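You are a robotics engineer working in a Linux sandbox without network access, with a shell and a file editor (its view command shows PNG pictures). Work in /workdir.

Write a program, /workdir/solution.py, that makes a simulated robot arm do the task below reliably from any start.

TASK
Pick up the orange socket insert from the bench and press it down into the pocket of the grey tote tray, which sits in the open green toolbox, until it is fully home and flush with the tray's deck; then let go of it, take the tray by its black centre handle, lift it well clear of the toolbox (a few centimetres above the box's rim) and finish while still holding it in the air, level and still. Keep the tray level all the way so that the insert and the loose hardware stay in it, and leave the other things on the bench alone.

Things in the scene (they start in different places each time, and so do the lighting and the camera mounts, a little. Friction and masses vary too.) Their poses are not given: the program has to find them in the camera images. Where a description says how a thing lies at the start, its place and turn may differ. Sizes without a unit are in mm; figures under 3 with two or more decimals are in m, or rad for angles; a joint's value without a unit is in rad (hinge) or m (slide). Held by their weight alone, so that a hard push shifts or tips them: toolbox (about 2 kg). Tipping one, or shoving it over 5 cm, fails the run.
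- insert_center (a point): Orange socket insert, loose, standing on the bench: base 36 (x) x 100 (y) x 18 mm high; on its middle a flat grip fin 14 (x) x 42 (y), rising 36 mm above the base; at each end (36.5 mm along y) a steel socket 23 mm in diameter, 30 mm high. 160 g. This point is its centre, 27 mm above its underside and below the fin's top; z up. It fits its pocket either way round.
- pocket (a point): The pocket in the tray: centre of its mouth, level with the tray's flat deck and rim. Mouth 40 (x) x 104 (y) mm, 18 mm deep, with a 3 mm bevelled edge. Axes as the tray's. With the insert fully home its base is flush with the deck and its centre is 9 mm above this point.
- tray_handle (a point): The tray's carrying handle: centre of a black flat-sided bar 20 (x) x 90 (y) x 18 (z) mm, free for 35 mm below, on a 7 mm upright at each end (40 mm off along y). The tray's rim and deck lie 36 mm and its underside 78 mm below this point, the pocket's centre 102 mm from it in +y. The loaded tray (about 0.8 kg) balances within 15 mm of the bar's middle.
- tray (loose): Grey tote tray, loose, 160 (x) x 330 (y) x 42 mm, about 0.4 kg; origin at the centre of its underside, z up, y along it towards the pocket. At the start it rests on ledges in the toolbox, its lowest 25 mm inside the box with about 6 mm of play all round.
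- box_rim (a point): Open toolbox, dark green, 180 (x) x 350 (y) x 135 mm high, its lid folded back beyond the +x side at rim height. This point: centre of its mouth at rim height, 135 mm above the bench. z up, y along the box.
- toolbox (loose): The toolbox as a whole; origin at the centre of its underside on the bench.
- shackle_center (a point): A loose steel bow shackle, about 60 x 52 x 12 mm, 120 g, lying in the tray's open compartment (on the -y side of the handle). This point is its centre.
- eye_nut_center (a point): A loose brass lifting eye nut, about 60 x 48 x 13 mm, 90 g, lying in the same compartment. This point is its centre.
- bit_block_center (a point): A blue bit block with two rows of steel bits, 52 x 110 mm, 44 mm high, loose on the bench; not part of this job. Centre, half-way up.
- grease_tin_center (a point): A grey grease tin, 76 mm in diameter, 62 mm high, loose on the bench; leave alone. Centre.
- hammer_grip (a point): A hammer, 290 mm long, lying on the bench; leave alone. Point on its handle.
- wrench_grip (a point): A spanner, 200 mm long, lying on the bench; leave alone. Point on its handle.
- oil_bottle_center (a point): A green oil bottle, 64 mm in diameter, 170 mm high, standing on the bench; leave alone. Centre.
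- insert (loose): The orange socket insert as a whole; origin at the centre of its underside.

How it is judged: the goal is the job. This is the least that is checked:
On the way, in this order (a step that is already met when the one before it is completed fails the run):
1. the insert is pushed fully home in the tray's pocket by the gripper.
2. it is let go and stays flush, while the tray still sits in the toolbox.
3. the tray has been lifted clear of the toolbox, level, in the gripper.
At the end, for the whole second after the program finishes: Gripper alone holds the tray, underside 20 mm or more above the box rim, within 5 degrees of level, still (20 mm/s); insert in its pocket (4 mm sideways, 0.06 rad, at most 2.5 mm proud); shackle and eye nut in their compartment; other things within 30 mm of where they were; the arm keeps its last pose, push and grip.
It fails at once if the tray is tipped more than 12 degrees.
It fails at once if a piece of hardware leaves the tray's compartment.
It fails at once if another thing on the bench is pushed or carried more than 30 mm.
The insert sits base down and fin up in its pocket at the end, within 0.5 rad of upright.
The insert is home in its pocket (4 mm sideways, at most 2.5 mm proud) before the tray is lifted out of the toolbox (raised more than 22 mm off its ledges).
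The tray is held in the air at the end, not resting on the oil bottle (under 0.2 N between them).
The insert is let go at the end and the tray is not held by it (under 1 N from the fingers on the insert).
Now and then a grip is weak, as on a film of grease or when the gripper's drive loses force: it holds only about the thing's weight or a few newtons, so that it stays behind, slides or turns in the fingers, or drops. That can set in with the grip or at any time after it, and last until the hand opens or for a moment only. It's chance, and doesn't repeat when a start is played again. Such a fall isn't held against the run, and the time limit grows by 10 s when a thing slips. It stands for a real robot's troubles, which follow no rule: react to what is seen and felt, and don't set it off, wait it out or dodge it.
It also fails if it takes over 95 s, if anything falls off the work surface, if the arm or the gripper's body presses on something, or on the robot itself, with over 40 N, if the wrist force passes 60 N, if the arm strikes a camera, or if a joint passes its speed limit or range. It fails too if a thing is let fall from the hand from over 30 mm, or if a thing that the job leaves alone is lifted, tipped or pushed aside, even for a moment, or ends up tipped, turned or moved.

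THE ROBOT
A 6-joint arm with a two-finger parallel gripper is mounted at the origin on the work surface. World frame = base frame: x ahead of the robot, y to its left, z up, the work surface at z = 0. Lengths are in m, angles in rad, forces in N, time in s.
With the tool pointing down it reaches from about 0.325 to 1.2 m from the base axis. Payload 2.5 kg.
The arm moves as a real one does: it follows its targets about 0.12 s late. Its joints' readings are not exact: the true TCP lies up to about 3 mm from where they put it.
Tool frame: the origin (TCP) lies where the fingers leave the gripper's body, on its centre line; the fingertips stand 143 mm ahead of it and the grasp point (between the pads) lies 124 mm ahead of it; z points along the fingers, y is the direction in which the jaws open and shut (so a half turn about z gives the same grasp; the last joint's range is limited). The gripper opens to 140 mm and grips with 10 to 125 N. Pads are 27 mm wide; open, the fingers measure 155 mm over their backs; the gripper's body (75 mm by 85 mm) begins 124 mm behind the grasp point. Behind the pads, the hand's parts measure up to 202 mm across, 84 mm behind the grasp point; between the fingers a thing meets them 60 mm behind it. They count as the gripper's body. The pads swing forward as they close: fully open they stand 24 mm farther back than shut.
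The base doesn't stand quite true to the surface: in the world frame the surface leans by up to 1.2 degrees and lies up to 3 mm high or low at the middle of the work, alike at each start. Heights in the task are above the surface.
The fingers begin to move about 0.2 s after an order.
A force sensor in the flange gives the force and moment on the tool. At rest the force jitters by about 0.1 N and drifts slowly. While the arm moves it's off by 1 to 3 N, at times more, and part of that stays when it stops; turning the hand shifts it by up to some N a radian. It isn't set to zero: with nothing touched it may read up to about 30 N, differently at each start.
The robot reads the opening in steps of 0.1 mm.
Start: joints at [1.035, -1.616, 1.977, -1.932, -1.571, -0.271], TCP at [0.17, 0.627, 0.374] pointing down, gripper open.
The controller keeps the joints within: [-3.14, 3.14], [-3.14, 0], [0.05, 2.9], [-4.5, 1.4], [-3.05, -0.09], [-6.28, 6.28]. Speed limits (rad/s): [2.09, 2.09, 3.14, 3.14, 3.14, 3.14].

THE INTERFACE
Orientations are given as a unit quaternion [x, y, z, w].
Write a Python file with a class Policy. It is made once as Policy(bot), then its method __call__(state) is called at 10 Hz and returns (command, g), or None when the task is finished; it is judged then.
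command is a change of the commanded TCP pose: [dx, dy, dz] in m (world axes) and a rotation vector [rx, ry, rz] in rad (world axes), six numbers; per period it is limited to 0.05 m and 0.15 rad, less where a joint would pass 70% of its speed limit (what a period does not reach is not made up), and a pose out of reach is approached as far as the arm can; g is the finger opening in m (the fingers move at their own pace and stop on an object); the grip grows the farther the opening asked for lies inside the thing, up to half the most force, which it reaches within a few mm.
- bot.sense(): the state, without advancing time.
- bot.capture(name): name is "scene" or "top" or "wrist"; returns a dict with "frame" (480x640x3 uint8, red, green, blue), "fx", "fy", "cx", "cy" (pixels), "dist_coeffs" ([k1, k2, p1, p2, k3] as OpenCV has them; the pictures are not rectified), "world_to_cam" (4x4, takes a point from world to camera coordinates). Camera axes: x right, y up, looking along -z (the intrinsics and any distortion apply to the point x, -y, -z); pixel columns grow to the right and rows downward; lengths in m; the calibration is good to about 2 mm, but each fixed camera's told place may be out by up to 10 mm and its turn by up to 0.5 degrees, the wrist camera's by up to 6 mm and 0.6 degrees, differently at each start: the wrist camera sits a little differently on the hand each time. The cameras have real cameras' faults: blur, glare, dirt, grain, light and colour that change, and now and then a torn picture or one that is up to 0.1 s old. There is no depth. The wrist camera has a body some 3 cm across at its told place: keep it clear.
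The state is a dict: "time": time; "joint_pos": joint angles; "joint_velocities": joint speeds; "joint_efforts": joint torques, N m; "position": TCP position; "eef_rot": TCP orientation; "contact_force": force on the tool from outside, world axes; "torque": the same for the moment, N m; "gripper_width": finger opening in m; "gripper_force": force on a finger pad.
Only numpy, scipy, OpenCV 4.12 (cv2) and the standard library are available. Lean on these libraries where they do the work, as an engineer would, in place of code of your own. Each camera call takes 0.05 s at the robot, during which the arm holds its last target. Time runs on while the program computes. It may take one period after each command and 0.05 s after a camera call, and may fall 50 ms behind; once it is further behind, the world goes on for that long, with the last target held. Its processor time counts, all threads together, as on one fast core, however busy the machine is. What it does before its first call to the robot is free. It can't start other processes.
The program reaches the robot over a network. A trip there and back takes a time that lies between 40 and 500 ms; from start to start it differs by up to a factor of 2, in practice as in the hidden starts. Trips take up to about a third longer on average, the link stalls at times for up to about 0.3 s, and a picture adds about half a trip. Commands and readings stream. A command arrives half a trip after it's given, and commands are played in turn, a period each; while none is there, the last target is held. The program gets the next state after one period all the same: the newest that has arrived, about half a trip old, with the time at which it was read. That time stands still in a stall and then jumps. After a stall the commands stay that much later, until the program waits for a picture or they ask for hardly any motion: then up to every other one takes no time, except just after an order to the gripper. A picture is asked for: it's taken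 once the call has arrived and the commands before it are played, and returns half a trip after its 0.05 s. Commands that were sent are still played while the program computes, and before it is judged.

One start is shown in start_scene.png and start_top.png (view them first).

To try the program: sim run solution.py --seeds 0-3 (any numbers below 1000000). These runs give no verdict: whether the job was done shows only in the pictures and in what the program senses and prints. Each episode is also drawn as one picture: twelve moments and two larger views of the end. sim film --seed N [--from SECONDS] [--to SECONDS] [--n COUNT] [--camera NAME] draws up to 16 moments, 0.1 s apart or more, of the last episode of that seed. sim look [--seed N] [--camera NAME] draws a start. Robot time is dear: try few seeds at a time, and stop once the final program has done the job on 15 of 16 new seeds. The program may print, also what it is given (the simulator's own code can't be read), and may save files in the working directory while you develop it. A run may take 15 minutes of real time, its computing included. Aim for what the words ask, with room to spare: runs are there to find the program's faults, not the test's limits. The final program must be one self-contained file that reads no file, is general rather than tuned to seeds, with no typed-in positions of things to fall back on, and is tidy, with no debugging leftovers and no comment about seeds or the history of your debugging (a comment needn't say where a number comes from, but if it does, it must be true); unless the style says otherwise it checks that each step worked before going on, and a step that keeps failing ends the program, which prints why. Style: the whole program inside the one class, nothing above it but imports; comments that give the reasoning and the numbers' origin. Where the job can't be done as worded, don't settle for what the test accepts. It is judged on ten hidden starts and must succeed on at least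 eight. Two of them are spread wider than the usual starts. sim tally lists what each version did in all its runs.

View /workdir/start_scene.png

View /workdir/start_top.png

```bash
cd /workdir; ls -la; sim --help; sim run --help; sim look --help; sim film --help; nproc; python3 -V
```

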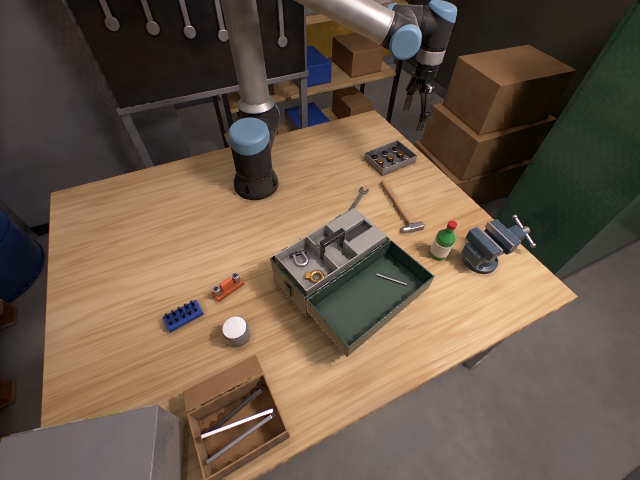

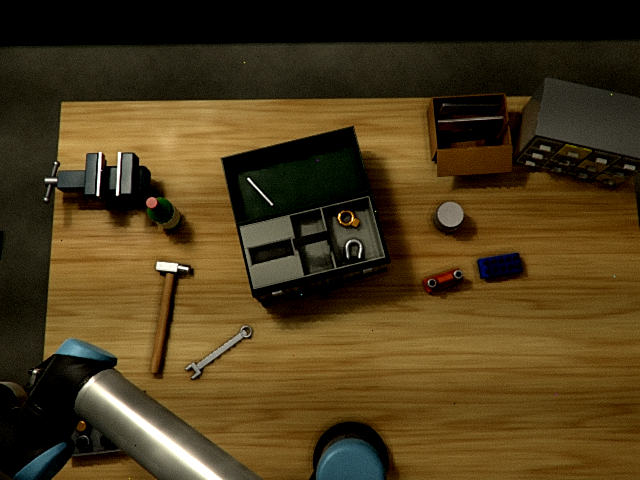

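```text
total 828
drwxr-xr-x  3 agent agent   4096 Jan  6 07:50 .
drwxr-xr-x 23 root  root    4096 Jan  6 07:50 ..
drwxr-xr-x  2 agent agent   4096 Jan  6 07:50 pics
-rw-r--r--  1 agent agent 365792 Jan  1  1970 start_scene.png
-rw-r--r--  1 agent agent 466166 Jan  1  1970 start_top.png
usage: sim [-h] {run,look,film,tally} ...

positional arguments:
  {run,look,film,tally}

options:
  -h, --help            show this help message and exit
usage: sim run [-h] [--seeds SEEDS] [--film] program

positional arguments:
  program

options:
  -h, --help     show this help message and exit
  --seeds SEEDS
  --film
usage: sim look [-h] [--seed SEED] [--camera CAMERA]

options:
  -h, --help       show this help message and exit
  --seed SEED
  --camera CAMERA
usage: sim film [-h] [--seed SEED] [--from START] [--to STOP] [--n N]
                [--camera CAMERA]

options:
  -h, --help       show this help message and exit
  --seed SEED
  --from START
  --to STOP
  --n N
  --camera CAMERA
4
Python 3.13.15
```

```bash
cd /workdir; mkdir -p d; cat > probe0.py <<'E'
import numpy as np, cv2, pickle, time, os
class Policy:
    def __init__(s,bot):
        s.bot=bot
        out={}
        for n in ['top','scene','wrist']:
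            out[n]=[bot.capture(n) for _ in range(2)]
            c=out[n][0]
            print(n,{k:np.round(v,4).tolist() for k,v in c.items() if k!='frame'}, bot.sense()['time'])
        out['state']=bot.sense(); print(out['state'])
        k=len([f for f in os.listdir('/workdir/d') if f.startswith('s')])
        pickle.dump(out,open('/workdir/d/s%d_%d.pkl'%(k,int(time.time()*1000)%100000),'wb'))
    def __call__(s,st): return None
E
time sim run probe0.py --seeds 0-7; ls d pics; python3 -c "import cv2,scipy,matplotlib"; pip list 2>/dev/null
```

```text
seed 0: ran (3.08 s)
  peaks (forces smoothed over 0.04 s; joint_speed as a share of its limit): {'wrist_N': 0.04, 'joint_speed': 0.0}
  printed:
    top {'fx': 605.0667, 'fy': 605.0667, 'cx': 336.3, 'cy': 253.7667, 'dist_coeffs': [-0.0024, 0.0, 0.0, 0.0, 0.0], 'world_to_cam': [[-0.0102, -0.9999, -0.0109, 0.0423], [0.9843, -0.0119, 0.1761, -0.5223], [-0.1762, -0.0089, 0.9843, -1.5377], [0.0, 0.0, 0.0, 1.0]]} 0.525
    scene {'fx': 328.8, 'fy': 328.8, 'cx': 319.5, 'cy': 239.5, 'dist_coeffs': [-0.0076, 0.0103, 0.0, 0.0, 0.0], 'world_to_cam': [[0.4399, 0.898, 0.0128, -0.2645], [-0.7148, 0.3414, 0.6103, 0.2566], [0.5436, -0.2776, 0.7921, -1.4308], [0.0, 0.0, 0.0, 1.0]]} 1.1
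    wrist {'fx': 391.36, 'fy': 390.91, 'cx': 322.73, 'cy': 239.64, 'dist_coeffs': [-0.0546, 0.0603, 0.0001, 0.0009, -0.0196], 'world_to_cam': [[0.9651, -0.2621, -0.0012, -0.0224], [0.2539, 0.9362, -0.2428, -0.6002], [0.0647, 0.234, 0.9701, -0.619], [0.0, 0.0, 0.0, 1.0]]} 1.7083
    {'time': 1.7083, 'joint_pos': array([ 1.0349819 , -1.61629078,  1.97740393, -1.9318984 , -1.57079751,
           -0.27101157]), 'joint_velocities': array([ 0.00332001,  0.0011182 ,  0.00123048, -0.00271033, -0.00395176,
            0.00168815]), 'joint_efforts': array([-1.69411066e-01, -4.05031816e+01, -4.46098044e+01, -4.25536773e+00,
           -4.33462290e-02, -3.87617217e-03]), 'position': array([0.17013381, 0.62735318, 0.37430508]), 'eef_rot': array([ 7.94266644e-01,  6.07569336e-01, -4.91669563e-06,  2.61216139e-06]), 'contact_force': array([  7.84071152,  14.93670656, -24.97172469]), 'torque': array([ 0.38431816, -0.46347654, -0.16733326]), 'gripper_force': 0.0, 'gripper_width': 0.13999999999999999}
seed 1: ran (2.76 s)
  peaks (forces smoothed over 0.04 s; joint_speed as a share of its limit): {'wrist_N': 0.04, 'joint_speed': 0.0}
  printed:
    top {'fx': 605.0667, 'fy': 605.0667, 'cx': 336.3, 'cy': 253.7667, 'dist_coeffs': [-0.0024, 0.0, 0.0, 0.0, 0.0], 'world_to_cam': [[-0.0198, -0.9996, -0.0195, 0.0703], [0.983, -0.023, 0.1822, -0.5127], [-0.1826, -0.0156, 0.9831, -1.5557], [0.0, 0.0, 0.0, 1.0]]} 0.4
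    scene {'fx': 328.8, 'fy': 328.8, 'cx': 319.5, 'cy': 239.5, 'dist_coeffs': [-0.0076, 0.0103, 0.0, 0.0, 0.0], 'world_to_cam': [[0.4703, 0.8824, 0.0165, -0.2886], [-0.6887, 0.3553, 0.632, 0.2474], [0.5518, -0.3085, 0.7748, -1.4059], [0.0, 0.0, 0.0, 1.0]]} 0.8583
    wrist {'fx': 391.36, 'fy': 390.91, 'cx': 322.73, 'cy': 239.64, 'dist_coeffs': [-0.0546, 0.0603, 0.0001, 0.0009, -0.0196], 'world_to_cam': [[0.9651, -0.2621, -0.0012, -0.0224], [0.2539, 0.9362, -0.2428, -0.6002], [0.0647, 0.234, 0.9701, -0.619], [0.0, 0.0, 0.0, 1.0]]} 1.375
    {'time': 1.375, 'joint_pos': array([ 1.03499587, -1.61629103,  1.97739141, -1.93190234, -1.57082409,
           -0.27099988]), 'joint_velocities': array([-0.00049195, -0.00023955,  0.00056797,  0.00232446,  0.00014864,
            0.00231059]), 'joint_efforts': array([-1.67004437e-01, -4.05024945e+01, -4.45940302e+01, -4.25409966e+00,
           -3.37674004e-02,  6.71540992e-03]), 'position': array([0.17013311, 0.62735782, 0.37431389]), 'eef_rot': array([7.94265952e-01, 6.07570241e-01, 7.78529547e-06, 1.18301138e-05]), 'contact_force': array([  2.12153745, -14.069277  ,  -6.41273515]), 'torque': array([-0.16559746,  0.04660795, -0.1529424 ]), 'gripper_force': 0.0, 'gripper_width': 0.13999999999999999}
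seed 2: ran (2.88 s)
  peaks (forces smoothed over 0.04 s; joint_speed as a share of its limit): {'wrist_N': 0.04, 'joint_speed': 0.0}
  printed:
    top {'fx': 605.0667, 'fy': 605.0667, 'cx': 336.3, 'cy': 253.7667, 'dist_coeffs': [-0.0024, 0.0, 0.0, 0.0, 0.0], 'world_to_cam': [[0.0138, -0.9999, 0.0093, 0.0308], [0.9832, 0.0153, 0.1817, -0.5299], [-0.1818, 0.0066, 0.9833, -1.5641], [0.0, 0.0, 0.0, 1.0]]} 0.4833
    scene {'fx': 328.8, 'fy': 328.8, 'cx': 319.5, 'cy': 239.5, 'dist_coeffs': [-0.0076, 0.0103, 0.0, 0.0, 0.0], 'world_to_cam': [[0.4304, 0.9027, -0.0019, -0.255], [-0.7145, 0.342, 0.6103, 0.2769], [0.5516, -0.2613, 0.7921, -1.4284], [0.0, 0.0, 0.0, 1.0]]} 0.9917
    wrist {'fx': 391.36, 'fy': 390.91, 'cx': 322.73, 'cy': 239.64, 'dist_coeffs': [-0.0546, 0.0603, 0.0001, 0.0009, -0.0196], 'world_to_cam': [[0.9651, -0.2621, -0.0012, -0.0224], [0.2539, 0.9362, -0.2428, -0.6002], [0.0647, 0.234, 0.9701, -0.619], [0.0, 0.0, 0.0, 1.0]]} 1.5083
    {'time': 1.5083, 'joint_pos': array([ 1.0350046 , -1.61629621,  1.977397  , -1.93188771, -1.57079908,
           -0.27099163]), 'joint_velocities': array([ 0.00016836,  0.00107734,  0.00177287, -0.00050658,  0.00054014,
           -0.00019448]), 'joint_efforts': array([-1.75989005e-01, -4.05220515e+01, -4.46067900e+01, -4.24914046e+00,
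           -2.94395579e-02,  9.68398381e-03]), 'position': array([0.17011962, 0.62735647, 0.37431173]), 'eef_rot': array([ 7.94265805e-01,  6.07570433e-01, -3.85229849e-06,  3.02877380e-06]), 'contact_force': array([ -0.69518736,  -5.4998714 , -21.43418069]), 'torque': array([ 0.17160656,  0.31427936, -0.07738322]), 'gripper_force': 0.0, 'gripper_width': 0.13999999999999999}
seed 3: ran (2.95 s)
  peaks (forces smoothed over 0.04 s; joint_speed as a share of its limit): {'wrist_N': 0.04, 'joint_speed': 0.0}
  printed:
    top {'fx': 605.0667, 'fy': 605.0667, 'cx': 336.3, 'cy': 253.7667, 'dist_coeffs': [-0.0024, 0.0, 0.0, 0.0, 0.0], 'world_to_cam': [[0.0232, -0.9997, -0.0126, 0.0473], [0.9874, 0.021, 0.1567, -0.5024], [-0.1564, -0.0161, 0.9876, -1.5741], [0.0, 0.0, 0.0, 1.0]]} 0.4583
    scene {'fx': 328.8, 'fy': 328.8, 'cx': 319.5, 'cy': 239.5, 'dist_coeffs': [-0.0076, 0.0103, 0.0, 0.0, 0.0], 'world_to_cam': [[0.4376, 0.8992, 0.0029, -0.2555], [-0.7129, 0.345, 0.6106, 0.2801], [0.548, -0.2692, 0.792, -1.4315], [0.0, 0.0, 0.0, 1.0]]} 1.0167
    wrist {'fx': 391.36, 'fy': 390.91, 'cx': 322.73, 'cy': 239.64, 'dist_coeffs': [-0.0546, 0.0603, 0.0001, 0.0009, -0.0196], 'world_to_cam': [[0.9651, -0.2621, -0.0012, -0.0224], [0.2539, 0.9362, -0.2428, -0.6002], [0.0647, 0.234, 0.9701, -0.619], [0.0, 0.0, 0.0, 1.0]]} 1.575
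    {'time': 1.575, 'joint_pos': array([ 1.03498194, -1.61629779,  1.9773944 , -1.93190561, -1.57078632,
           -0.27100035]), 'joint_velocities': array([ 0.00370486,  0.00024951, -0.00076533, -0.00051988, -0.00170623,
           -0.00057013]), 'joint_efforts': array([-1.79805952e-01, -4.05137802e+01, -4.45978953e+01, -4.24831631e+00,
           -3.89763833e-02, -7.81669721e-03]), 'position': array([0.17013384, 0.62735804, 0.37431656]), 'eef_rot': array([ 7.94270041e-01,  6.07564896e-01,  4.01278833e-06, -7.00475123e-06]), 'contact_force': array([ 6.98680232, -0.20605781,  0.71380376]), 'torque': array([ 0.00250366, -0.09277391, -0.04938945]), 'gripper_force': 0.0, 'gripper_width': 0.13999999999999999}
seed 4: ran (3.3 s, 0.13 s of it while the program computed)
  peaks (forces smoothed over 0.04 s; joint_speed as a share of its limit): {'wrist_N': 0.04, 'joint_speed': 0.0}
  printed:
    top {'fx': 605.0667, 'fy': 605.0667, 'cx': 336.3, 'cy': 253.7667, 'dist_coeffs': [-0.0024, 0.0, 0.0, 0.0, 0.0], 'world_to_cam': [[0.0091, -0.9997, -0.0216, 0.0536], [0.983, 0.005, 0.1834, -0.5176], [-0.1833, -0.0229, 0.9828, -1.5563], [0.0, 0.0, 0.0, 1.0]]} 0.6667
    scene {'fx': 328.8, 'fy': 328.8, 'cx': 319.5, 'cy': 239.5, 'dist_coeffs': [-0.0076, 0.0103, 0.0, 0.0, 0.0], 'world_to_cam': [[0.433, 0.9014, 0.0001, -0.2676], [-0.698, 0.3353, 0.6328, 0.2278], [0.5704, -0.2741, 0.7743, -1.4347], [0.0, 0.0, 0.0, 1.0]]} 1.275
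    wrist {'fx': 391.36, 'fy': 390.91, 'cx': 322.73, 'cy': 239.64, 'dist_coeffs': [-0.0546, 0.0603, 0.0001, 0.0009, -0.0196], 'world_to_cam': [[0.9651, -0.2621, -0.0012, -0.0224], [0.2539, 0.9362, -0.2428, -0.6002], [0.0647, 0.234, 0.9701, -0.619], [0.0, 0.0, 0.0, 1.0]]} 1.925
    {'time': 1.925, 'joint_pos': array([ 1.03499316, -1.61629393,  1.97739595, -1.93189859, -1.57079417,
           -0.27099353]), 'joint_velocities': array([ 3.45074992e-03, -3.96293478e-05, -1.25879917e-04, -7.84766257e-04,
           -7.28929346e-04,  2.73851186e-03]), 'joint_efforts': array([-1.78651056e-01, -4.05121153e+01, -4.46144251e+01, -4.24004509e+00,
           -4.11563059e-02, -8.73452564e-03]), 'position': array([0.17012754, 0.62735785, 0.37431229]), 'eef_rot': array([ 7.94268703e-01,  6.07566644e-01, -2.87577265e-07, -1.04686750e-06]), 'contact_force': array([-17.63532753,  -1.42695689,  -5.19013439]), 'torque': array([ 0.01444754,  0.56378982, -0.19439659]), 'gripper_force': 0.0, 'gripper_width': 0.13999999999999999}
seed 5: ran (3.54 s)
  peaks (forces smoothed over 0.04 s; joint_speed as a share of its limit): {'wrist_N': 0.04, 'joint_speed': 0.0}
  printed:
    top {'fx': 605.0667, 'fy': 605.0667, 'cx': 336.3, 'cy': 253.7667, 'dist_coeffs': [-0.0024, 0.0, 0.0, 0.0, 0.0], 'world_to_cam': [[-0.0187, -0.9998, 0.0006, 0.0482], [0.9846, -0.0183, 0.1741, -0.5099], [-0.1741, 0.0039, 0.9847, -1.5496], [0.0, 0.0, 0.0, 1.0]]} 0.8
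    scene {'fx': 328.8, 'fy': 328.8, 'cx': 319.5, 'cy': 239.5, 'dist_coeffs': [-0.0076, 0.0103, 0.0, 0.0, 0.0], 'world_to_cam': [[0.441, 0.8973, 0.0176, -0.2653], [-0.7136, 0.3386, 0.6132, 0.2705], [0.5443, -0.283, 0.7897, -1.4251], [0.0, 0.0, 0.0, 1.0]]} 1.4167
    wrist {'fx': 391.36, 'fy': 390.91, 'cx': 322.73, 'cy': 239.64, 'dist_coeffs': [-0.0546, 0.0603, 0.0001, 0.0009, -0.0196], 'world_to_cam': [[0.9651, -0.2621, -0.0012, -0.0224], [0.2539, 0.9362, -0.2428, -0.6002], [0.0647, 0.234, 0.9701, -0.619], [0.0, 0.0, 0.0, 1.0]]} 2.1167
    {'time': 2.1167, 'joint_pos': array([ 1.03498797, -1.61629401,  1.97739282, -1.93189391, -1.57079874,
           -0.27100564]), 'joint_velocities': array([ 0.0031856 , -0.00027552, -0.0003219 , -0.00233625, -0.0023045 ,
           -0.00131295]), 'joint_efforts': array([-1.66364728e-01, -4.04991955e+01, -4.46175326e+01, -4.24514903e+00,
           -3.21520984e-02,  3.34718774e-03]), 'position': array([0.17013179, 0.6273567 , 0.37431383]), 'eef_rot': array([ 7.94266602e-01,  6.07569391e-01, -1.20207454e-07,  1.34864169e-06]), 'contact_force': array([  3.18108177, -17.85410956,  -3.62156044]), 'torque': array([-1.04877708, -0.33944509,  0.71251687]), 'gripper_force': 0.0, 'gripper_width': 0.13999999999999999}
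seed 6: ran (2.98 s)
  peaks (forces smoothed over 0.04 s; joint_speed as a share of its limit): {'wrist_N': 0.04, 'joint_speed': 0.0}
  printed:
    top {'fx': 605.0667, 'fy': 605.0667, 'cx': 336.3, 'cy': 253.7667, 'dist_coeffs': [-0.0024, 0.0, 0.0, 0.0, 0.0], 'world_to_cam': [[0.0142, -0.9999, -0.0053, 0.0247], [0.986, 0.0131, 0.1662, -0.5244], [-0.1661, -0.0076, 0.9861, -1.5539], [0.0, 0.0, 0.0, 1.0]]} 0.4333
    scene {'fx': 328.8, 'fy': 328.8, 'cx': 319.5, 'cy': 239.5, 'dist_coeffs': [-0.0076, 0.0103, 0.0, 0.0, 0.0], 'world_to_cam': [[0.456, 0.8899, 0.0118, -0.2818], [-0.7055, 0.3533, 0.6144, 0.2529], [0.5426, -0.2885, 0.7889, -1.425], [0.0, 0.0, 0.0, 1.0]]} 0.9333
    wrist {'fx': 391.36, 'fy': 390.91, 'cx': 322.73, 'cy': 239.64, 'dist_coeffs': [-0.0546, 0.0603, 0.0001, 0.0009, -0.0196], 'world_to_cam': [[0.9651, -0.2621, -0.0012, -0.0224], [0.2539, 0.9362, -0.2428, -0.6002], [0.0647, 0.234, 0.9701, -0.619], [0.0, 0.0, 0.0, 1.0]]} 1.6167
    {'time': 1.6167, 'joint_pos': array([ 1.0349963 , -1.61629991,  1.97739508, -1.93189653, -1.57081274,
           -0.27098684]), 'joint_velocities': array([ 0.00016542,  0.00325008,  0.00139657, -0.00270161, -0.00174248,
            0.00111422]), 'joint_efforts': array([-1.70449248e-01, -4.05021945e+01, -4.46238345e+01, -4.24005372e+00,
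           -3.47410089e-02,  1.77351511e-03]), 'position': array([0.17012841, 0.62735526, 0.37431636]), 'eef_rot': array([7.94269780e-01, 6.07565236e-01, 5.39148261e-06, 6.67678468e-06]), 'contact_force': array([-7.8527787 , 19.89007619,  2.25478539]), 'torque': array([0.51908785, 0.17796233, 0.20737759]), 'gripper_force': 0.0, 'gripper_width': 0.13999999999999999}
seed 7: ran (2.83 s, 0.06 s of it while the program computed)
  peaks (forces smoothed over 0.04 s; joint_speed as a share of its limit): {'wrist_N': 0.04, 'joint_speed': 0.0}
  printed:
    top {'fx': 605.0667, 'fy': 605.0667, 'cx': 336.3, 'cy': 253.7667, 'dist_coeffs': [-0.0024, 0.0, 0.0, 0.0, 0.0], 'world_to_cam': [[0.0312, -0.9993, -0.0187, 0.0462], [0.9812, 0.027, 0.1909, -0.5207], [-0.1903, -0.0243, 0.9814, -1.5374], [0.0, 0.0, 0.0, 1.0]]} 0.4833
    scene {'fx': 328.8, 'fy': 328.8, 'cx': 319.5, 'cy': 239.5, 'dist_coeffs': [-0.0076, 0.0103, 0.0, 0.0, 0.0], 'world_to_cam': [[0.4773, 0.8787, -0.0098, -0.2727], [-0.6871, 0.3801, 0.6192, 0.2536], [0.5478, -0.2888, 0.7852, -1.3986], [0.0, 0.0, 0.0, 1.0]]} 0.925
    wrist {'fx': 391.36, 'fy': 390.91, 'cx': 322.73, 'cy': 239.64, 'dist_coeffs': [-0.0546, 0.0603, 0.0001, 0.0009, -0.0196], 'world_to_cam': [[0.9651, -0.2621, -0.0012, -0.0224], [0.2539, 0.9362, -0.2428, -0.6002], [0.0647, 0.234, 0.9701, -0.6191], [0.0, 0.0, 0.0, 1.0]]} 1.475
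    {'time': 1.475, 'joint_pos': array([ 1.0349909 , -1.61630805,  1.97739955, -1.93190797, -1.57079869,
           -0.27099874]), 'joint_velocities': array([0.00034091, 0.00237277, 0.00096255, 0.00257088, 0.00111608,
           0.00112458]), 'joint_efforts': array([-1.80317506e-01, -4.05205932e+01, -4.46060518e+01, -4.25629825e+00,
           -3.32177479e-02,  8.26960462e-03]), 'position': array([0.17012868, 0.62735508, 0.37431991]), 'eef_rot': array([ 7.94267808e-01,  6.07567815e-01,  9.78724872e-06, -2.65915756e-06]), 'contact_force': array([  4.17071591, -13.77817201,   1.35777451]), 'torque': array([-0.29414229, -0.08446093,  0.02328788]), 'gripper_force': 0.0, 'gripper_width': 0.13999999999999999}
8 run
d:
s0_13207.pkl
s1_13738.pkl
s2_13999.pkl
s3_14161.pkl
s4_40975.pkl
s5_41624.pkl
s6_41928.pkl
s7_42941.pkl

pics:

real	0m52.450s
user	0m0.037s
sys	0m0.018s
Traceback (most recent call last):
  File "<string>", line 1, in <module>
    import cv2,scipy,matplotlib
ModuleNotFoundError: No module named 'matplotlib'
```

```bash
cd /workdir; cat > m.py <<'E'
import pickle,glob,cv2,numpy as np
fs=sorted(glob.glob('d/s?_*.pkl'))
D=[pickle.load(open(f,'rb')) for f in fs]
for n in ['top','scene']:
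  for j in range(2):
    im=[d[n][0]['frame'][...,::-1] for d in D[4*j:4*j+4]]
    cv2.imwrite(f'd/{n}{j}.png',np.vstack([np.hstack(im[:2]),np.hstack(im[2:])]))
cv2.imwrite('d/w.png',np.hstack([D[i]['wrist'][0]['frame'][...,::-1] for i in (0,1)]))
from scipy.spatial.transform import Rotation as R
d=D[0];T=np.eye(4);T[:3,:3]=R.from_quat(d['state']['eef_rot']).as_matrix();T[:3,3]=d['state']['position']
print(T.round(4));print((np.linalg.inv(T)@np.linalg.inv(d['wrist'][0]['world_to_cam'])).round(4))
for n in ['top','scene']: print(np.linalg.inv(d[n][0]['world_to_cam']).round(3))
E
python3 m.py
```

View /workdir/d/top0.png

View /workdir/d/top1.png

View /workdir/d/scene0.png

View /workdir/d/w.png

```text
[[ 0.2617  0.9651 -0.      0.1701]
 [ 0.9651 -0.2617  0.      0.6274]
 [ 0.     -0.     -1.      0.3743]
 [ 0.      0.      0.      1.    ]]
[[-3.000e-04  9.701e-01  2.428e-01  8.250e-02]
 [ 1.000e+00  0.000e+00  1.200e-03  2.320e-02]
 [ 1.200e-03  2.428e-01 -9.701e-01 -8.040e-02]
 [ 0.000e+00  0.000e+00  0.000e+00  1.000e+00]]
[[ 0.023  0.987 -0.156  0.249]
 [-1.     0.021 -0.016  0.033]
 [-0.013  0.157  0.988  1.634]
 [ 0.     0.     0.     1.   ]]
[[ 0.438 -0.713  0.548  1.096]
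 [ 0.899  0.345 -0.269 -0.252]
 [ 0.003  0.611  0.792  0.963]
 [ 0.     0.     0.     1.   ]]
```

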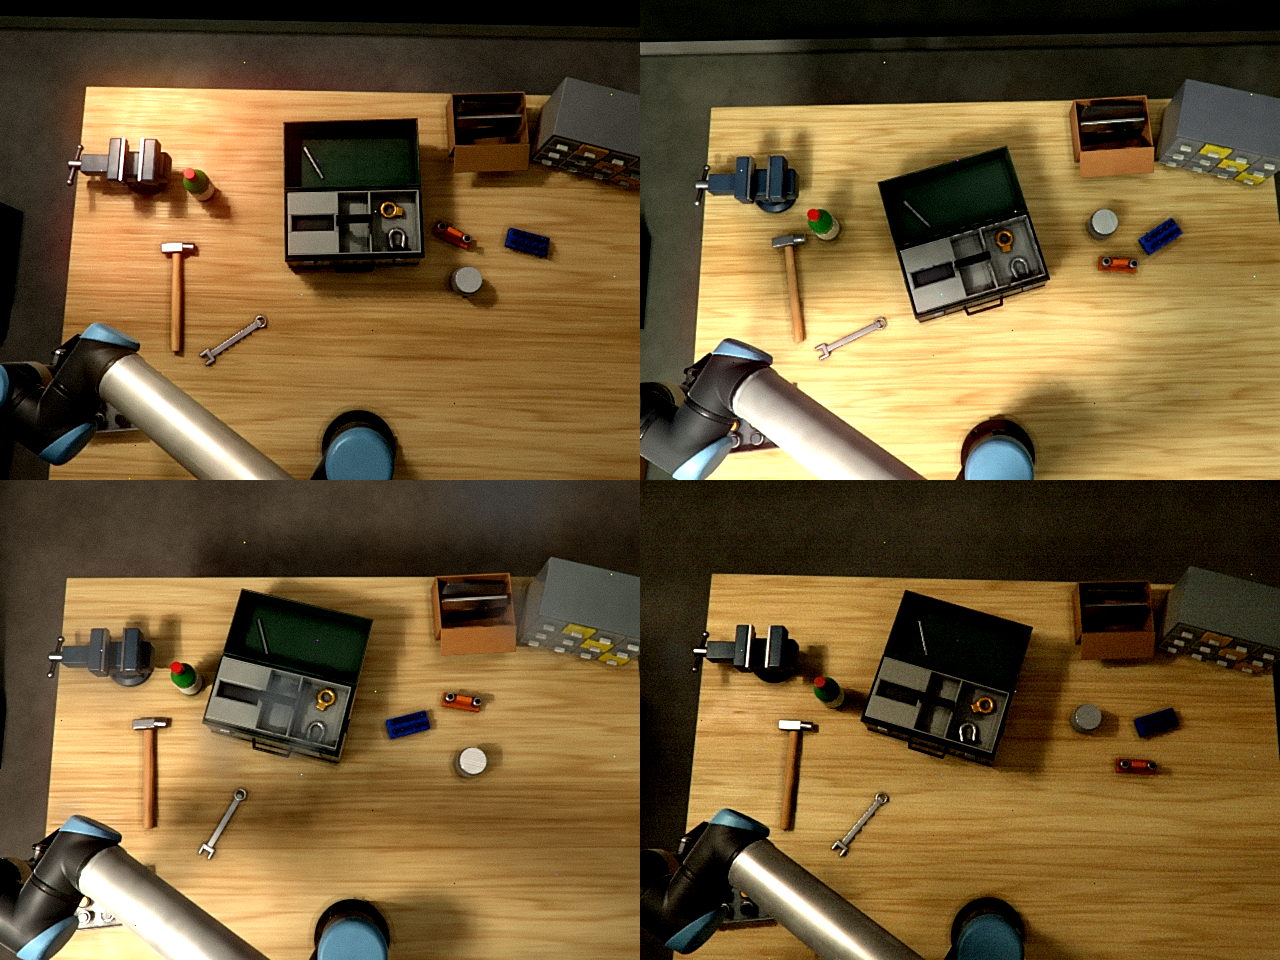

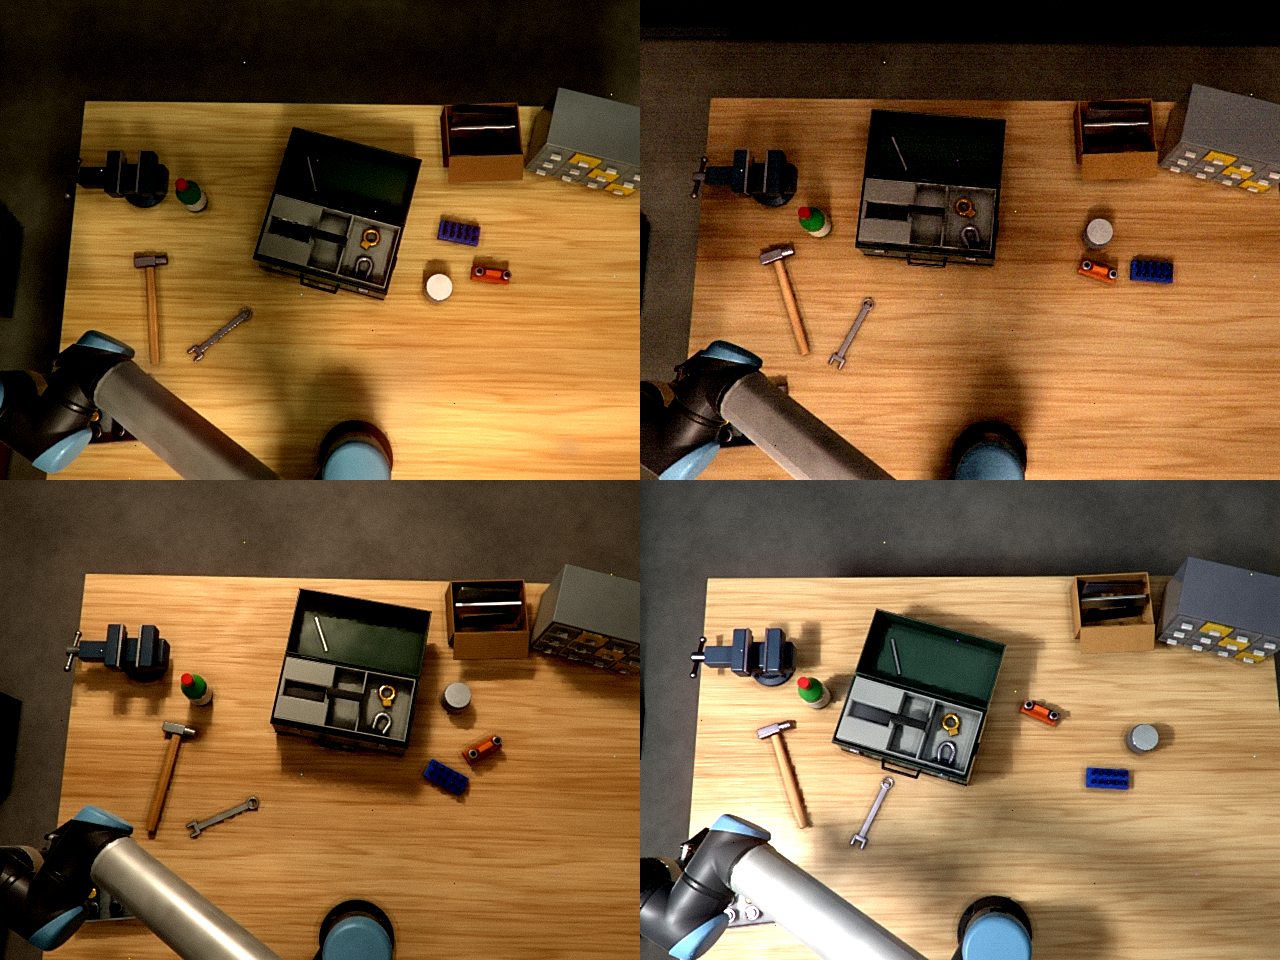

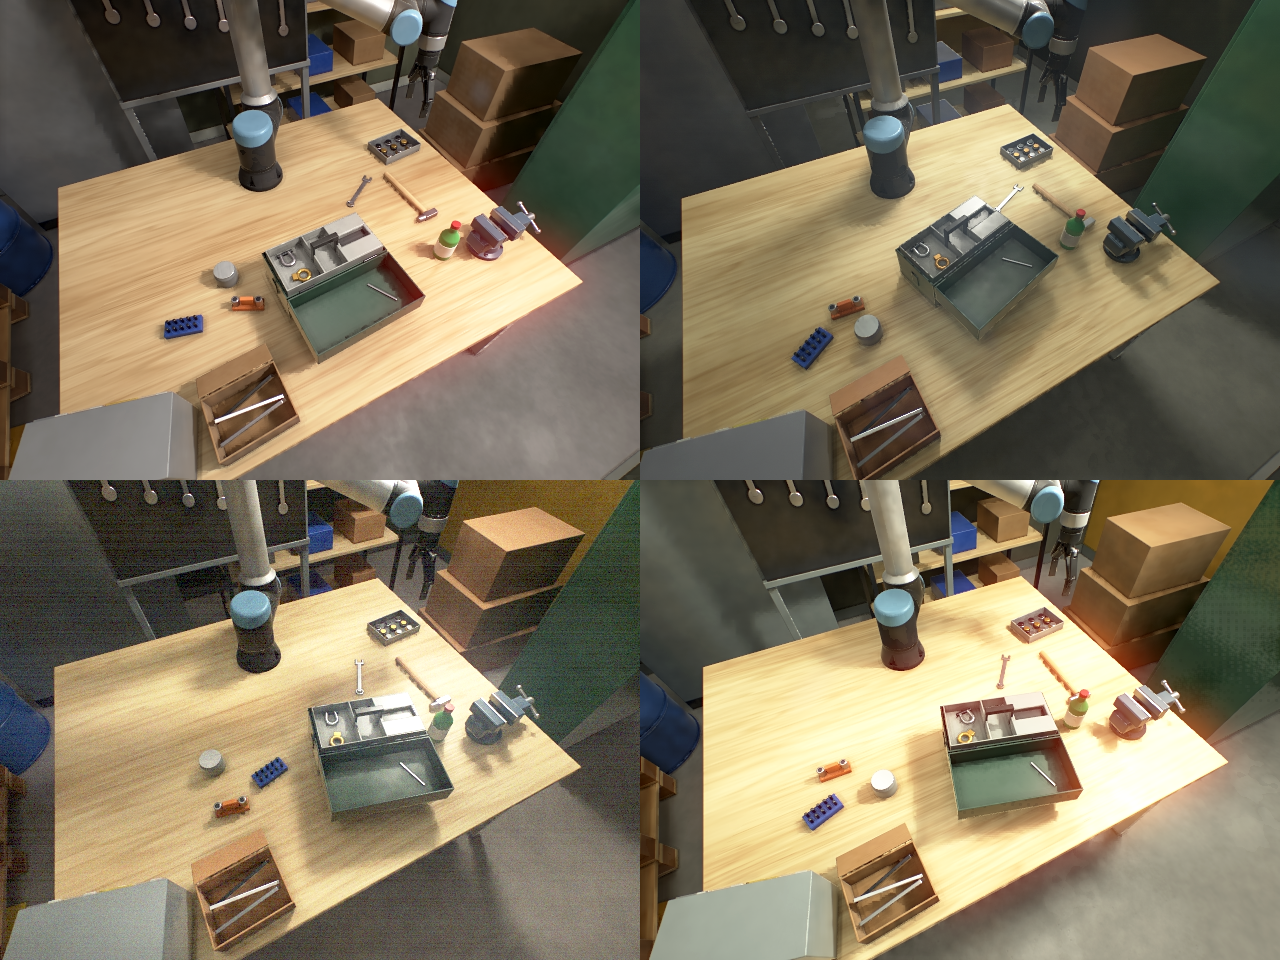

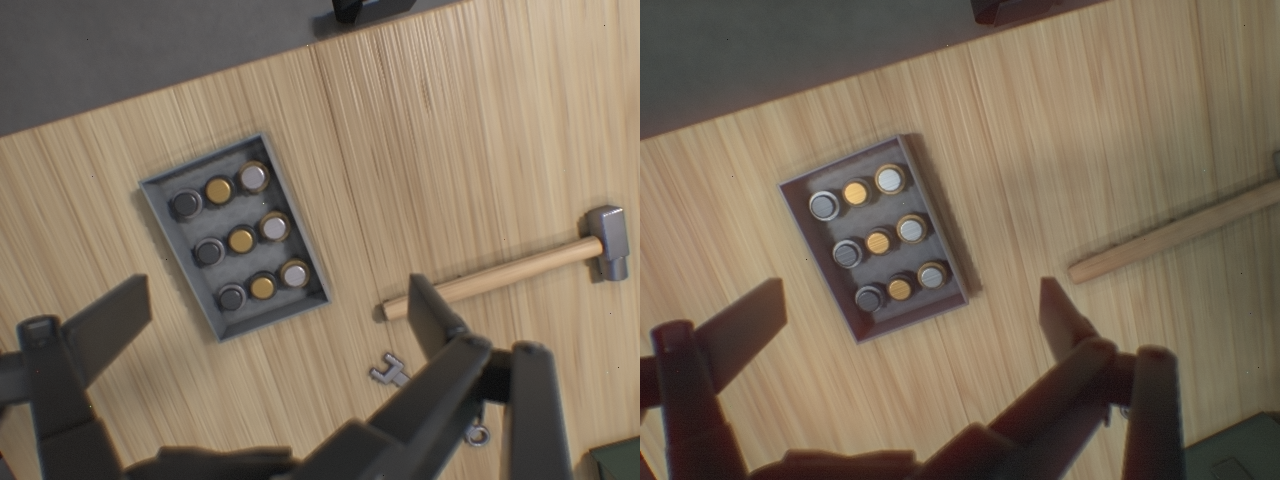

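```bash
cd /workdir; cat > co.py <<'E'
import pickle,glob,cv2,numpy as np,time
def project(c,P):
    W=np.asarray(c['world_to_cam']);q=(P@W[:3,:3].T+W[:3,3])*[1,-1,-1]
    x=q[...,0]/q[...,2];y=q[...,1]/q[...,2];k1,k2,p1,p2,k3=c['dist_coeffs'];r=x*x+y*y
    g=1+r*(k1+r*(k2+r*k3))
    return np.stack([c['fx']*(x*g+2*p1*x*y+p2*(r+2*x*x))+c['cx'],c['fy']*(y*g+p1*(r+2*y*y)+2*p2*x*y)+c['cy']],-1)
def ortho(c,img,z,lo,hi,res):
    xs=np.arange(lo[0],hi[0],res);ys=np.arange(lo[1],hi[1],res)
    X,Y=np.meshgrid(xs,ys);uv=project(c,np.stack([X,Y,X*0+z],-1)).astype(np.float32)
    return cv2.remap(img,uv[...,0],uv[...,1],cv2.INTER_LINEAR,borderMode=cv2.BORDER_REPLICATE)
def match(img,rects,half,res,yaws):
    n=int(half/res);g=np.arange(-n,n+1)*res;X,Y=np.meshgrid(g,g);best=(-9,)
    for a in yaws:
        u=X*np.cos(a)+Y*np.sin(a);v=-X*np.sin(a)+Y*np.cos(a)
        T=np.zeros(X.shape,np.float32);M=T.copy()
        for x0,x1,y0,y1,val in rects:
            m=(u>=x0/1e3)&(u<=x1/1e3)&(v>=y0/1e3)&(v<=y1/1e3);T[m]=val;M[m]=1
        T=(T-T[M>0].mean())*M;T/=np.abs(T).sum()/2
        S=cv2.filter2D(img,-1,T,borderType=cv2.BORDER_REPLICATE)
        _,s,_,p=cv2.minMaxLoc(S)
        if s>best[0]:best=(s,p[0]*res,p[1]*res,a)
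    return best
LO=np.array([0.15,-0.7]);HI=np.array([1.0,0.7])
def coarse(c):
    L=np.log(cv2.GaussianBlur(c['frame'].astype(np.float32),(0,0),1.0)+12)
    b=ortho(c,L.mean(2),0.15,LO,HI,0.005)
    t=match(b,[(-115,300,-205,205,1),(-95,270,-177,177,-1),(-80,80,-165,165,0),(-80,80,48,165,2),(-20,20,-45,154,-2)],0.37,0.005,np.radians(np.arange(0,360,4)))
    r=ortho(c,L[...,0]-L[...,1],0.03,LO,HI,0.003)
    i=match(r,[(-32,32,-64,64,0),(-18,18,-50,50,1),(-18,18,-24,24,2),(-10,10,26,47,0),(-10,10,-47,-26,0)],0.075,0.003,np.radians(np.arange(-90,90,7.5)))
    return [(k[0],k[1]+LO[0],k[2]+LO[1],k[3]) for k in (t,i)]
if __name__=='__main__':
    D=[pickle.load(open(f,'rb')) for f in sorted(glob.glob('d/s?_*.pkl'))]
    for d in D:
      for n in ['top','scene']:
        t0=time.process_time();r=coarse(d[n][0]);print(n,np.round(r,3).tolist(),round(time.process_time()-t0,2))
E
python3 co.py
```

```text
top [[1.249, 0.57, 0.015, 0.07], [0.715, 0.555, -0.25, -0.131]] 2.59
scene [[0.559, 0.15, 0.12, 4.538], [0.557, 0.777, 0.236, 0.0]] 2.52
top [[1.523, 0.475, 0.065, 0.279], [1.06, 0.645, 0.509, -0.916]] 2.61
scene [[0.496, 0.48, 0.045, 0.209], [0.387, 0.531, 0.572, 0.785]] 2.52
top [[1.224, 0.585, 0.18, 6.004], [0.963, 0.72, 0.47, -1.047]] 2.57
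scene [[0.534, 0.15, 0.12, 4.468], [0.279, 0.612, -0.301, -0.262]] 2.54
top [[1.457, 0.585, 0.14, 6.004], [0.713, 0.453, -0.394, 0.0]] 2.47
scene [[0.593, 0.56, 0.15, 5.934], [0.412, 0.54, 0.548, 1.047]] 2.46
top [[1.299, 0.53, 0.075, 6.004], [1.074, 0.717, 0.494, -0.654]] 2.48
scene [[0.603, 0.525, 0.08, 6.004], [0.49, 0.597, 0.572, 0.524]] 2.51
top [[1.399, 0.605, 0.155, 6.213], [1.146, 0.639, 0.506, -0.654]] 2.49
scene [[0.592, 0.6, 0.16, 6.144], [0.494, 0.525, 0.584, 0.524]] 2.54
top [[1.046, 0.59, 0.035, 6.144], [0.879, 0.669, 0.476, -1.309]] 2.5
scene [[0.478, 0.15, 0.125, 4.468], [0.499, 0.543, 0.566, 0.524]] 2.52
top [[1.06, 0.52, 0.2, 6.004], [0.749, 0.666, 0.509, -0.393]] 2.54
scene [[0.616, 0.5, 0.205, 5.934], [0.399, 0.549, 0.581, 0.524]] 2.6
```

```bash
cd /workdir; cat > v.py <<'E'
from co import *
D=[pickle.load(open(f,'rb')) for f in sorted(glob.glob('d/s?_*.pkl'))]
o=[];o2=[]
for d in D:
    row=[]
    for n in ['top','scene']:
        c=d[n][0]
        f=cv2.GaussianBlur(c['frame'].astype(np.float32),(0,0),0.7)
        f=ortho(c,f,0.03,np.array([0.3,-0.6]),np.array([0.8,0.6]),0.003)
        r=(f[...,0]-f[...,1])/(f[...,0]+f[...,1]+20)
        r-=np.median(r)
        row+= [f[...,::-1].astype(np.uint8),cv2.cvtColor(np.clip(r*500+50,0,255).astype(np.uint8),cv2.COLOR_GRAY2BGR)]
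    o.append(np.hstack(row))
cv2.imwrite('d/v.png',np.vstack([np.hstack(o[i:i+2]) for i in (0,2,4,6)]))
E
python3 v.py
```

View /workdir/d/v.png

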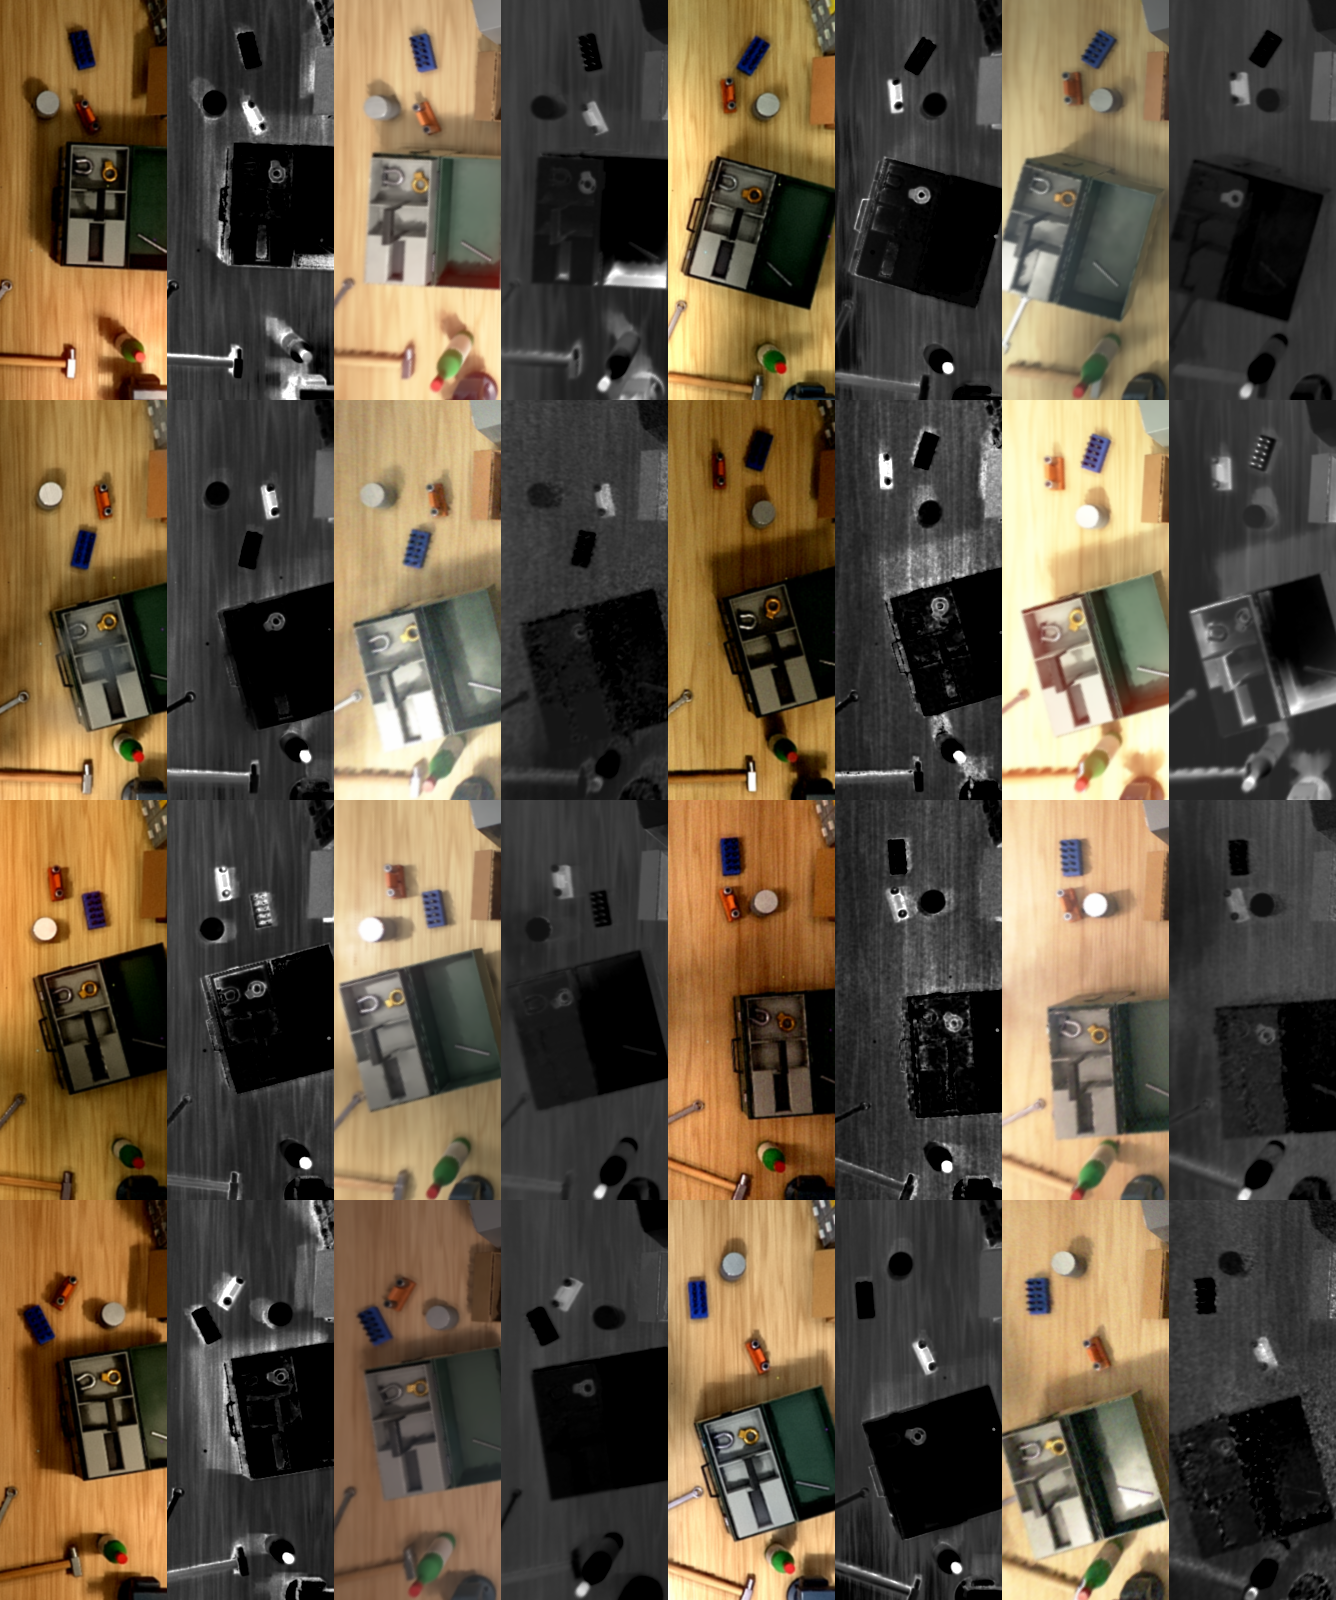

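```bash
cd /workdir; cat >> co.py <<'E'
E
python3 - <<'E'
s=open('/workdir/co.py').read()
s=s[:s.index('LO=np')]+'''LO=np.array([0.2,-0.7]);HI=np.array([0.95,0.7])
def coarse(c,c2):
    L=np.log(cv2.GaussianBlur(c['frame'].astype(np.float32),(0,0),1.5).mean(2)+12)
    b=ortho(c,L,0.15,LO,HI,0.008)
    t=match(b,[(-115,300,-205,205,1),(-95,270,-177,177,-1),(-80,80,-165,165,0),(-80,80,48,165,2),(-20,20,-45,154,-2)],0.37,0.008,np.radians(np.arange(0,360,4)))
    rs=[]
    for k in (c,c2):
        f=ortho(k,cv2.GaussianBlur(k['frame'].astype(np.float32),(0,0),0.7),0.03,LO,HI,0.004)
        r=(f[...,0]-f[...,1])/(f[...,0]+f[...,1]+20);r-=np.median(r);rs.append(np.clip(r,0,0.35))
    r=np.sqrt(rs[0]*rs[1])
    i=match(r,[(-36,36,-68,68,0),(-18,18,-50,50,1),(-18,18,-24,24,2),(-10,10,26,47,0),(-10,10,-47,-26,0)],0.08,0.004,np.radians(np.arange(-90,90,7.5)))
    return [(k[0],k[1]+LO[0],k[2]+LO[1],k[3]) for k in (t,i)]
if __name__=='__main__':
    D=[pickle.load(open(f,'rb')) for f in sorted(glob.glob('d/s?_*.pkl'))]
    for d in D:
        t0=time.process_time();r=coarse(d['top'][0],d['scene'][0]);print(np.round(r,3).tolist(),round(time.process_time()-t0,2))
'''
open('/workdir/co.py','w').write(s)
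E
python3 co.py
python3 - <<'E'
s=open('/workdir/co.py').read()
s=s[:s.index("if __name__")]+'''
from scipy.spatial.transform import Rotation as Rot
def down(yaw): # tool y along heading yaw, camera on the side yaw+90
    return Rot.from_matrix(np.array([[-np.sin(yaw),np.cos(yaw),0],[np.cos(yaw),np.sin(yaw),0],[0,0,-1]]).T)
class Policy:
    def __init__(s,bot):
        s.bot=bot;s.st=bot.sense();s.p=s.st['position'].copy();s.R=Rot.from_quat(s.st['eef_rot']);s.g=0.14;s.gen=s.run();s.log=[];s.pics=[]
    def __call__(s,st):
        s.st=st;s.log.append((st,s.p.copy()))
        c=next(s.gen,None)
        if c is None:
            pickle.dump(dict(log=s.log,pics=s.pics,co=s.co),open('/workdir/d/w_%d_%d.pkl'%(s.co[0][1]*1000,s.co[0][2]*1000),'wb'));return None
        return c,s.g
    def move(s,p,R,v=0.3,w=0.9):
        d=np.array(p)-s.p;r=(R*s.R.inv()).as_rotvec();n=int(max(3,np.ceil(15*max(np.linalg.norm(d)/v,np.linalg.norm(r)/w))))
        u=np.linspace(0,1,n+1);u=np.diff(u*u*(3-2*u))
        for k in u:
            s.p=s.p+k*d;s.R=Rot.from_rotvec(k*r)*s.R
            yield np.r_[k*d,k*r]
    def wait(s,n):
        for _ in range(n): yield np.zeros(6)
    def pic(s,tag):
        yield from s.wait(5)
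        c=s.bot.capture('wrist');c['st']=s.bot.sense();c['tag']=tag;s.pics.append(c);print(tag,c['st']['time'],(c['st']['position']-s.p).round(5))
    def run(s):
        s.co=t,i=coarse(s.bot.capture('top'),s.bot.capture('scene'));print(s.co)
        yield from s.move([t[1],t[2],0.45],down(t[3]));yield from s.pic('t')
        ey=np.array([-np.sin(t[3]),np.cos(t[3]),0]);c=np.array([t[1],t[2],0])
        yield from s.move(c+0.08*ey+[0,0,0.37],down(t[3]));yield from s.pic('t')
        yield from s.move(c+0.08*ey+[0,0,0.39],down(t[3]-np.pi/2));yield from s.pic('t')
        yield from s.move(c+0.08*ey+[0,0,0.39],down(t[3]-np.pi));yield from s.pic('t')
        yield from s.move(c+0.0*ey+[0,0,0.37],down(t[3]-np.pi));yield from s.pic('t')
        yield from s.move([i[1],i[2],0.38],down(i[3]-np.pi));yield from s.pic('i')
        yield from s.move([i[1],i[2],0.3],down(i[3]-np.pi/2));yield from s.pic('i')
        yield from s.move([i[1],i[2],0.3],down(i[3]));yield from s.pic('i')
        s.g=0.04
        yield from s.move([i[1],i[2],0.235],down(i[3]));yield from s.wait(5);yield from s.pic('i')
'''
open('/workdir/probe1.py','w').write(s)
E
sim run probe1.py --seeds 0-1; ls d
```

```text
[[1.227, 0.568, 0.012, 0.07], [0.165, 0.568, -0.248, -0.524]] 1.33
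[[1.477, 0.472, 0.068, 0.279], [0.096, 0.5, -0.336, 0.654]] 1.32
[[1.217, 0.584, 0.18, 6.004], [0.187, 0.608, -0.3, -0.393]] 1.35
[[1.472, 0.584, 0.14, 6.004], [0.191, 0.452, -0.388, -0.131]] 1.32
[[1.308, 0.536, 0.076, 6.004], [0.152, 0.476, -0.36, -0.524]] 1.45
[[1.41, 0.6, 0.156, 6.213], [0.111, 0.5, -0.3, 0.785]] 1.34
[[1.039, 0.592, 0.036, 6.144], [0.154, 0.492, -0.324, 1.44]] 1.33
[[1.016, 0.52, 0.204, 6.004], [0.167, 0.576, -0.136, -0.393]] 1.31
seed 0: ran (28.57 s, 0.76 s of it while the program computed)
  peaks (forces smoothed over 0.04 s; joint_speed as a share of its limit): {'wrist_N': 1.94, 'joint_speed': 0.28}
  printed:
    [(1.2166658639907837, np.float64(0.5840000000000001), np.float64(0.18000000000000005), np.float64(6.003932626860494)), (0.18054819107055664, np.float64(0.6080000000000001), np.float64(-0.29999999999999993), np.float64(-0.39269908169872414))]
    t 5.2 [-0.e+00  1.e-05  0.e+00]
    t 6.6333 [0.e+00 0.e+00 1.e-05]
    t 10.15 [-0.e+00  1.e-05 -0.e+00]
    t 13.675 [-0.e+00 -0.e+00  2.e-05]
    t 15.0083 [-1.e-05  2.e-05  0.e+00]
    i 18.2917 [0.e+00 1.e-05 2.e-05]
    i 21.8083 [-1.e-05  1.e-05  1.e-05]
    i 25.325 [-0.e+00  1.e-05  1.e-05]
    i 27.1833 [-1.e-05  1.e-05  1.e-05]
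seed 1: ran (27.77 s, 0.77 s of it while the program computed)
  peaks (forces smoothed over 0.04 s; joint_speed as a share of its limit): {'wrist_N': 1.78, 'joint_speed': 0.32}
  printed:
    [(1.4767907857894897, np.float64(0.47200000000000003), np.float64(0.06800000000000006), np.float64(0.2792526803190927)), (0.09667706489562988, np.float64(0.5), np.float64(-0.33599999999999997), np.float64(0.6544984694978736))]
    t 5.275 [ 0. -0.  0.]
    t 6.65 [ 0.e+00 -0.e+00  1.e-05]
    t 10.1333 [ 0.e+00 -1.e-05  1.e-05]
    t 13.6083 [ 0. -0.  0.]
    t 14.8833 [0. 0. 0.]
    i 17.7917 [ 0.e+00 -0.e+00 -1.e-05]
    i 21.2667 [-0.  0.  0.]
    i 24.7417 [ 1.e-05 -0.e+00  0.e+00]
    i 26.3917 [-0.  0. -0.]
seed 0 drawn, picture: /workdir/pics/film_10_0.png
seed 1 drawn, picture: /workdir/pics/film_10_1.png
2 run
s0_13207.pkl
s1_13738.pkl
s2_13999.pkl
s3_14161.pkl
s4_40975.pkl
s5_41624.pkl
s6_41928.pkl
s7_42941.pkl
scene0.png
scene1.png
top0.png
top1.png
v.png
w.png
w_472_68.pkl
w_584_180.pkl
```

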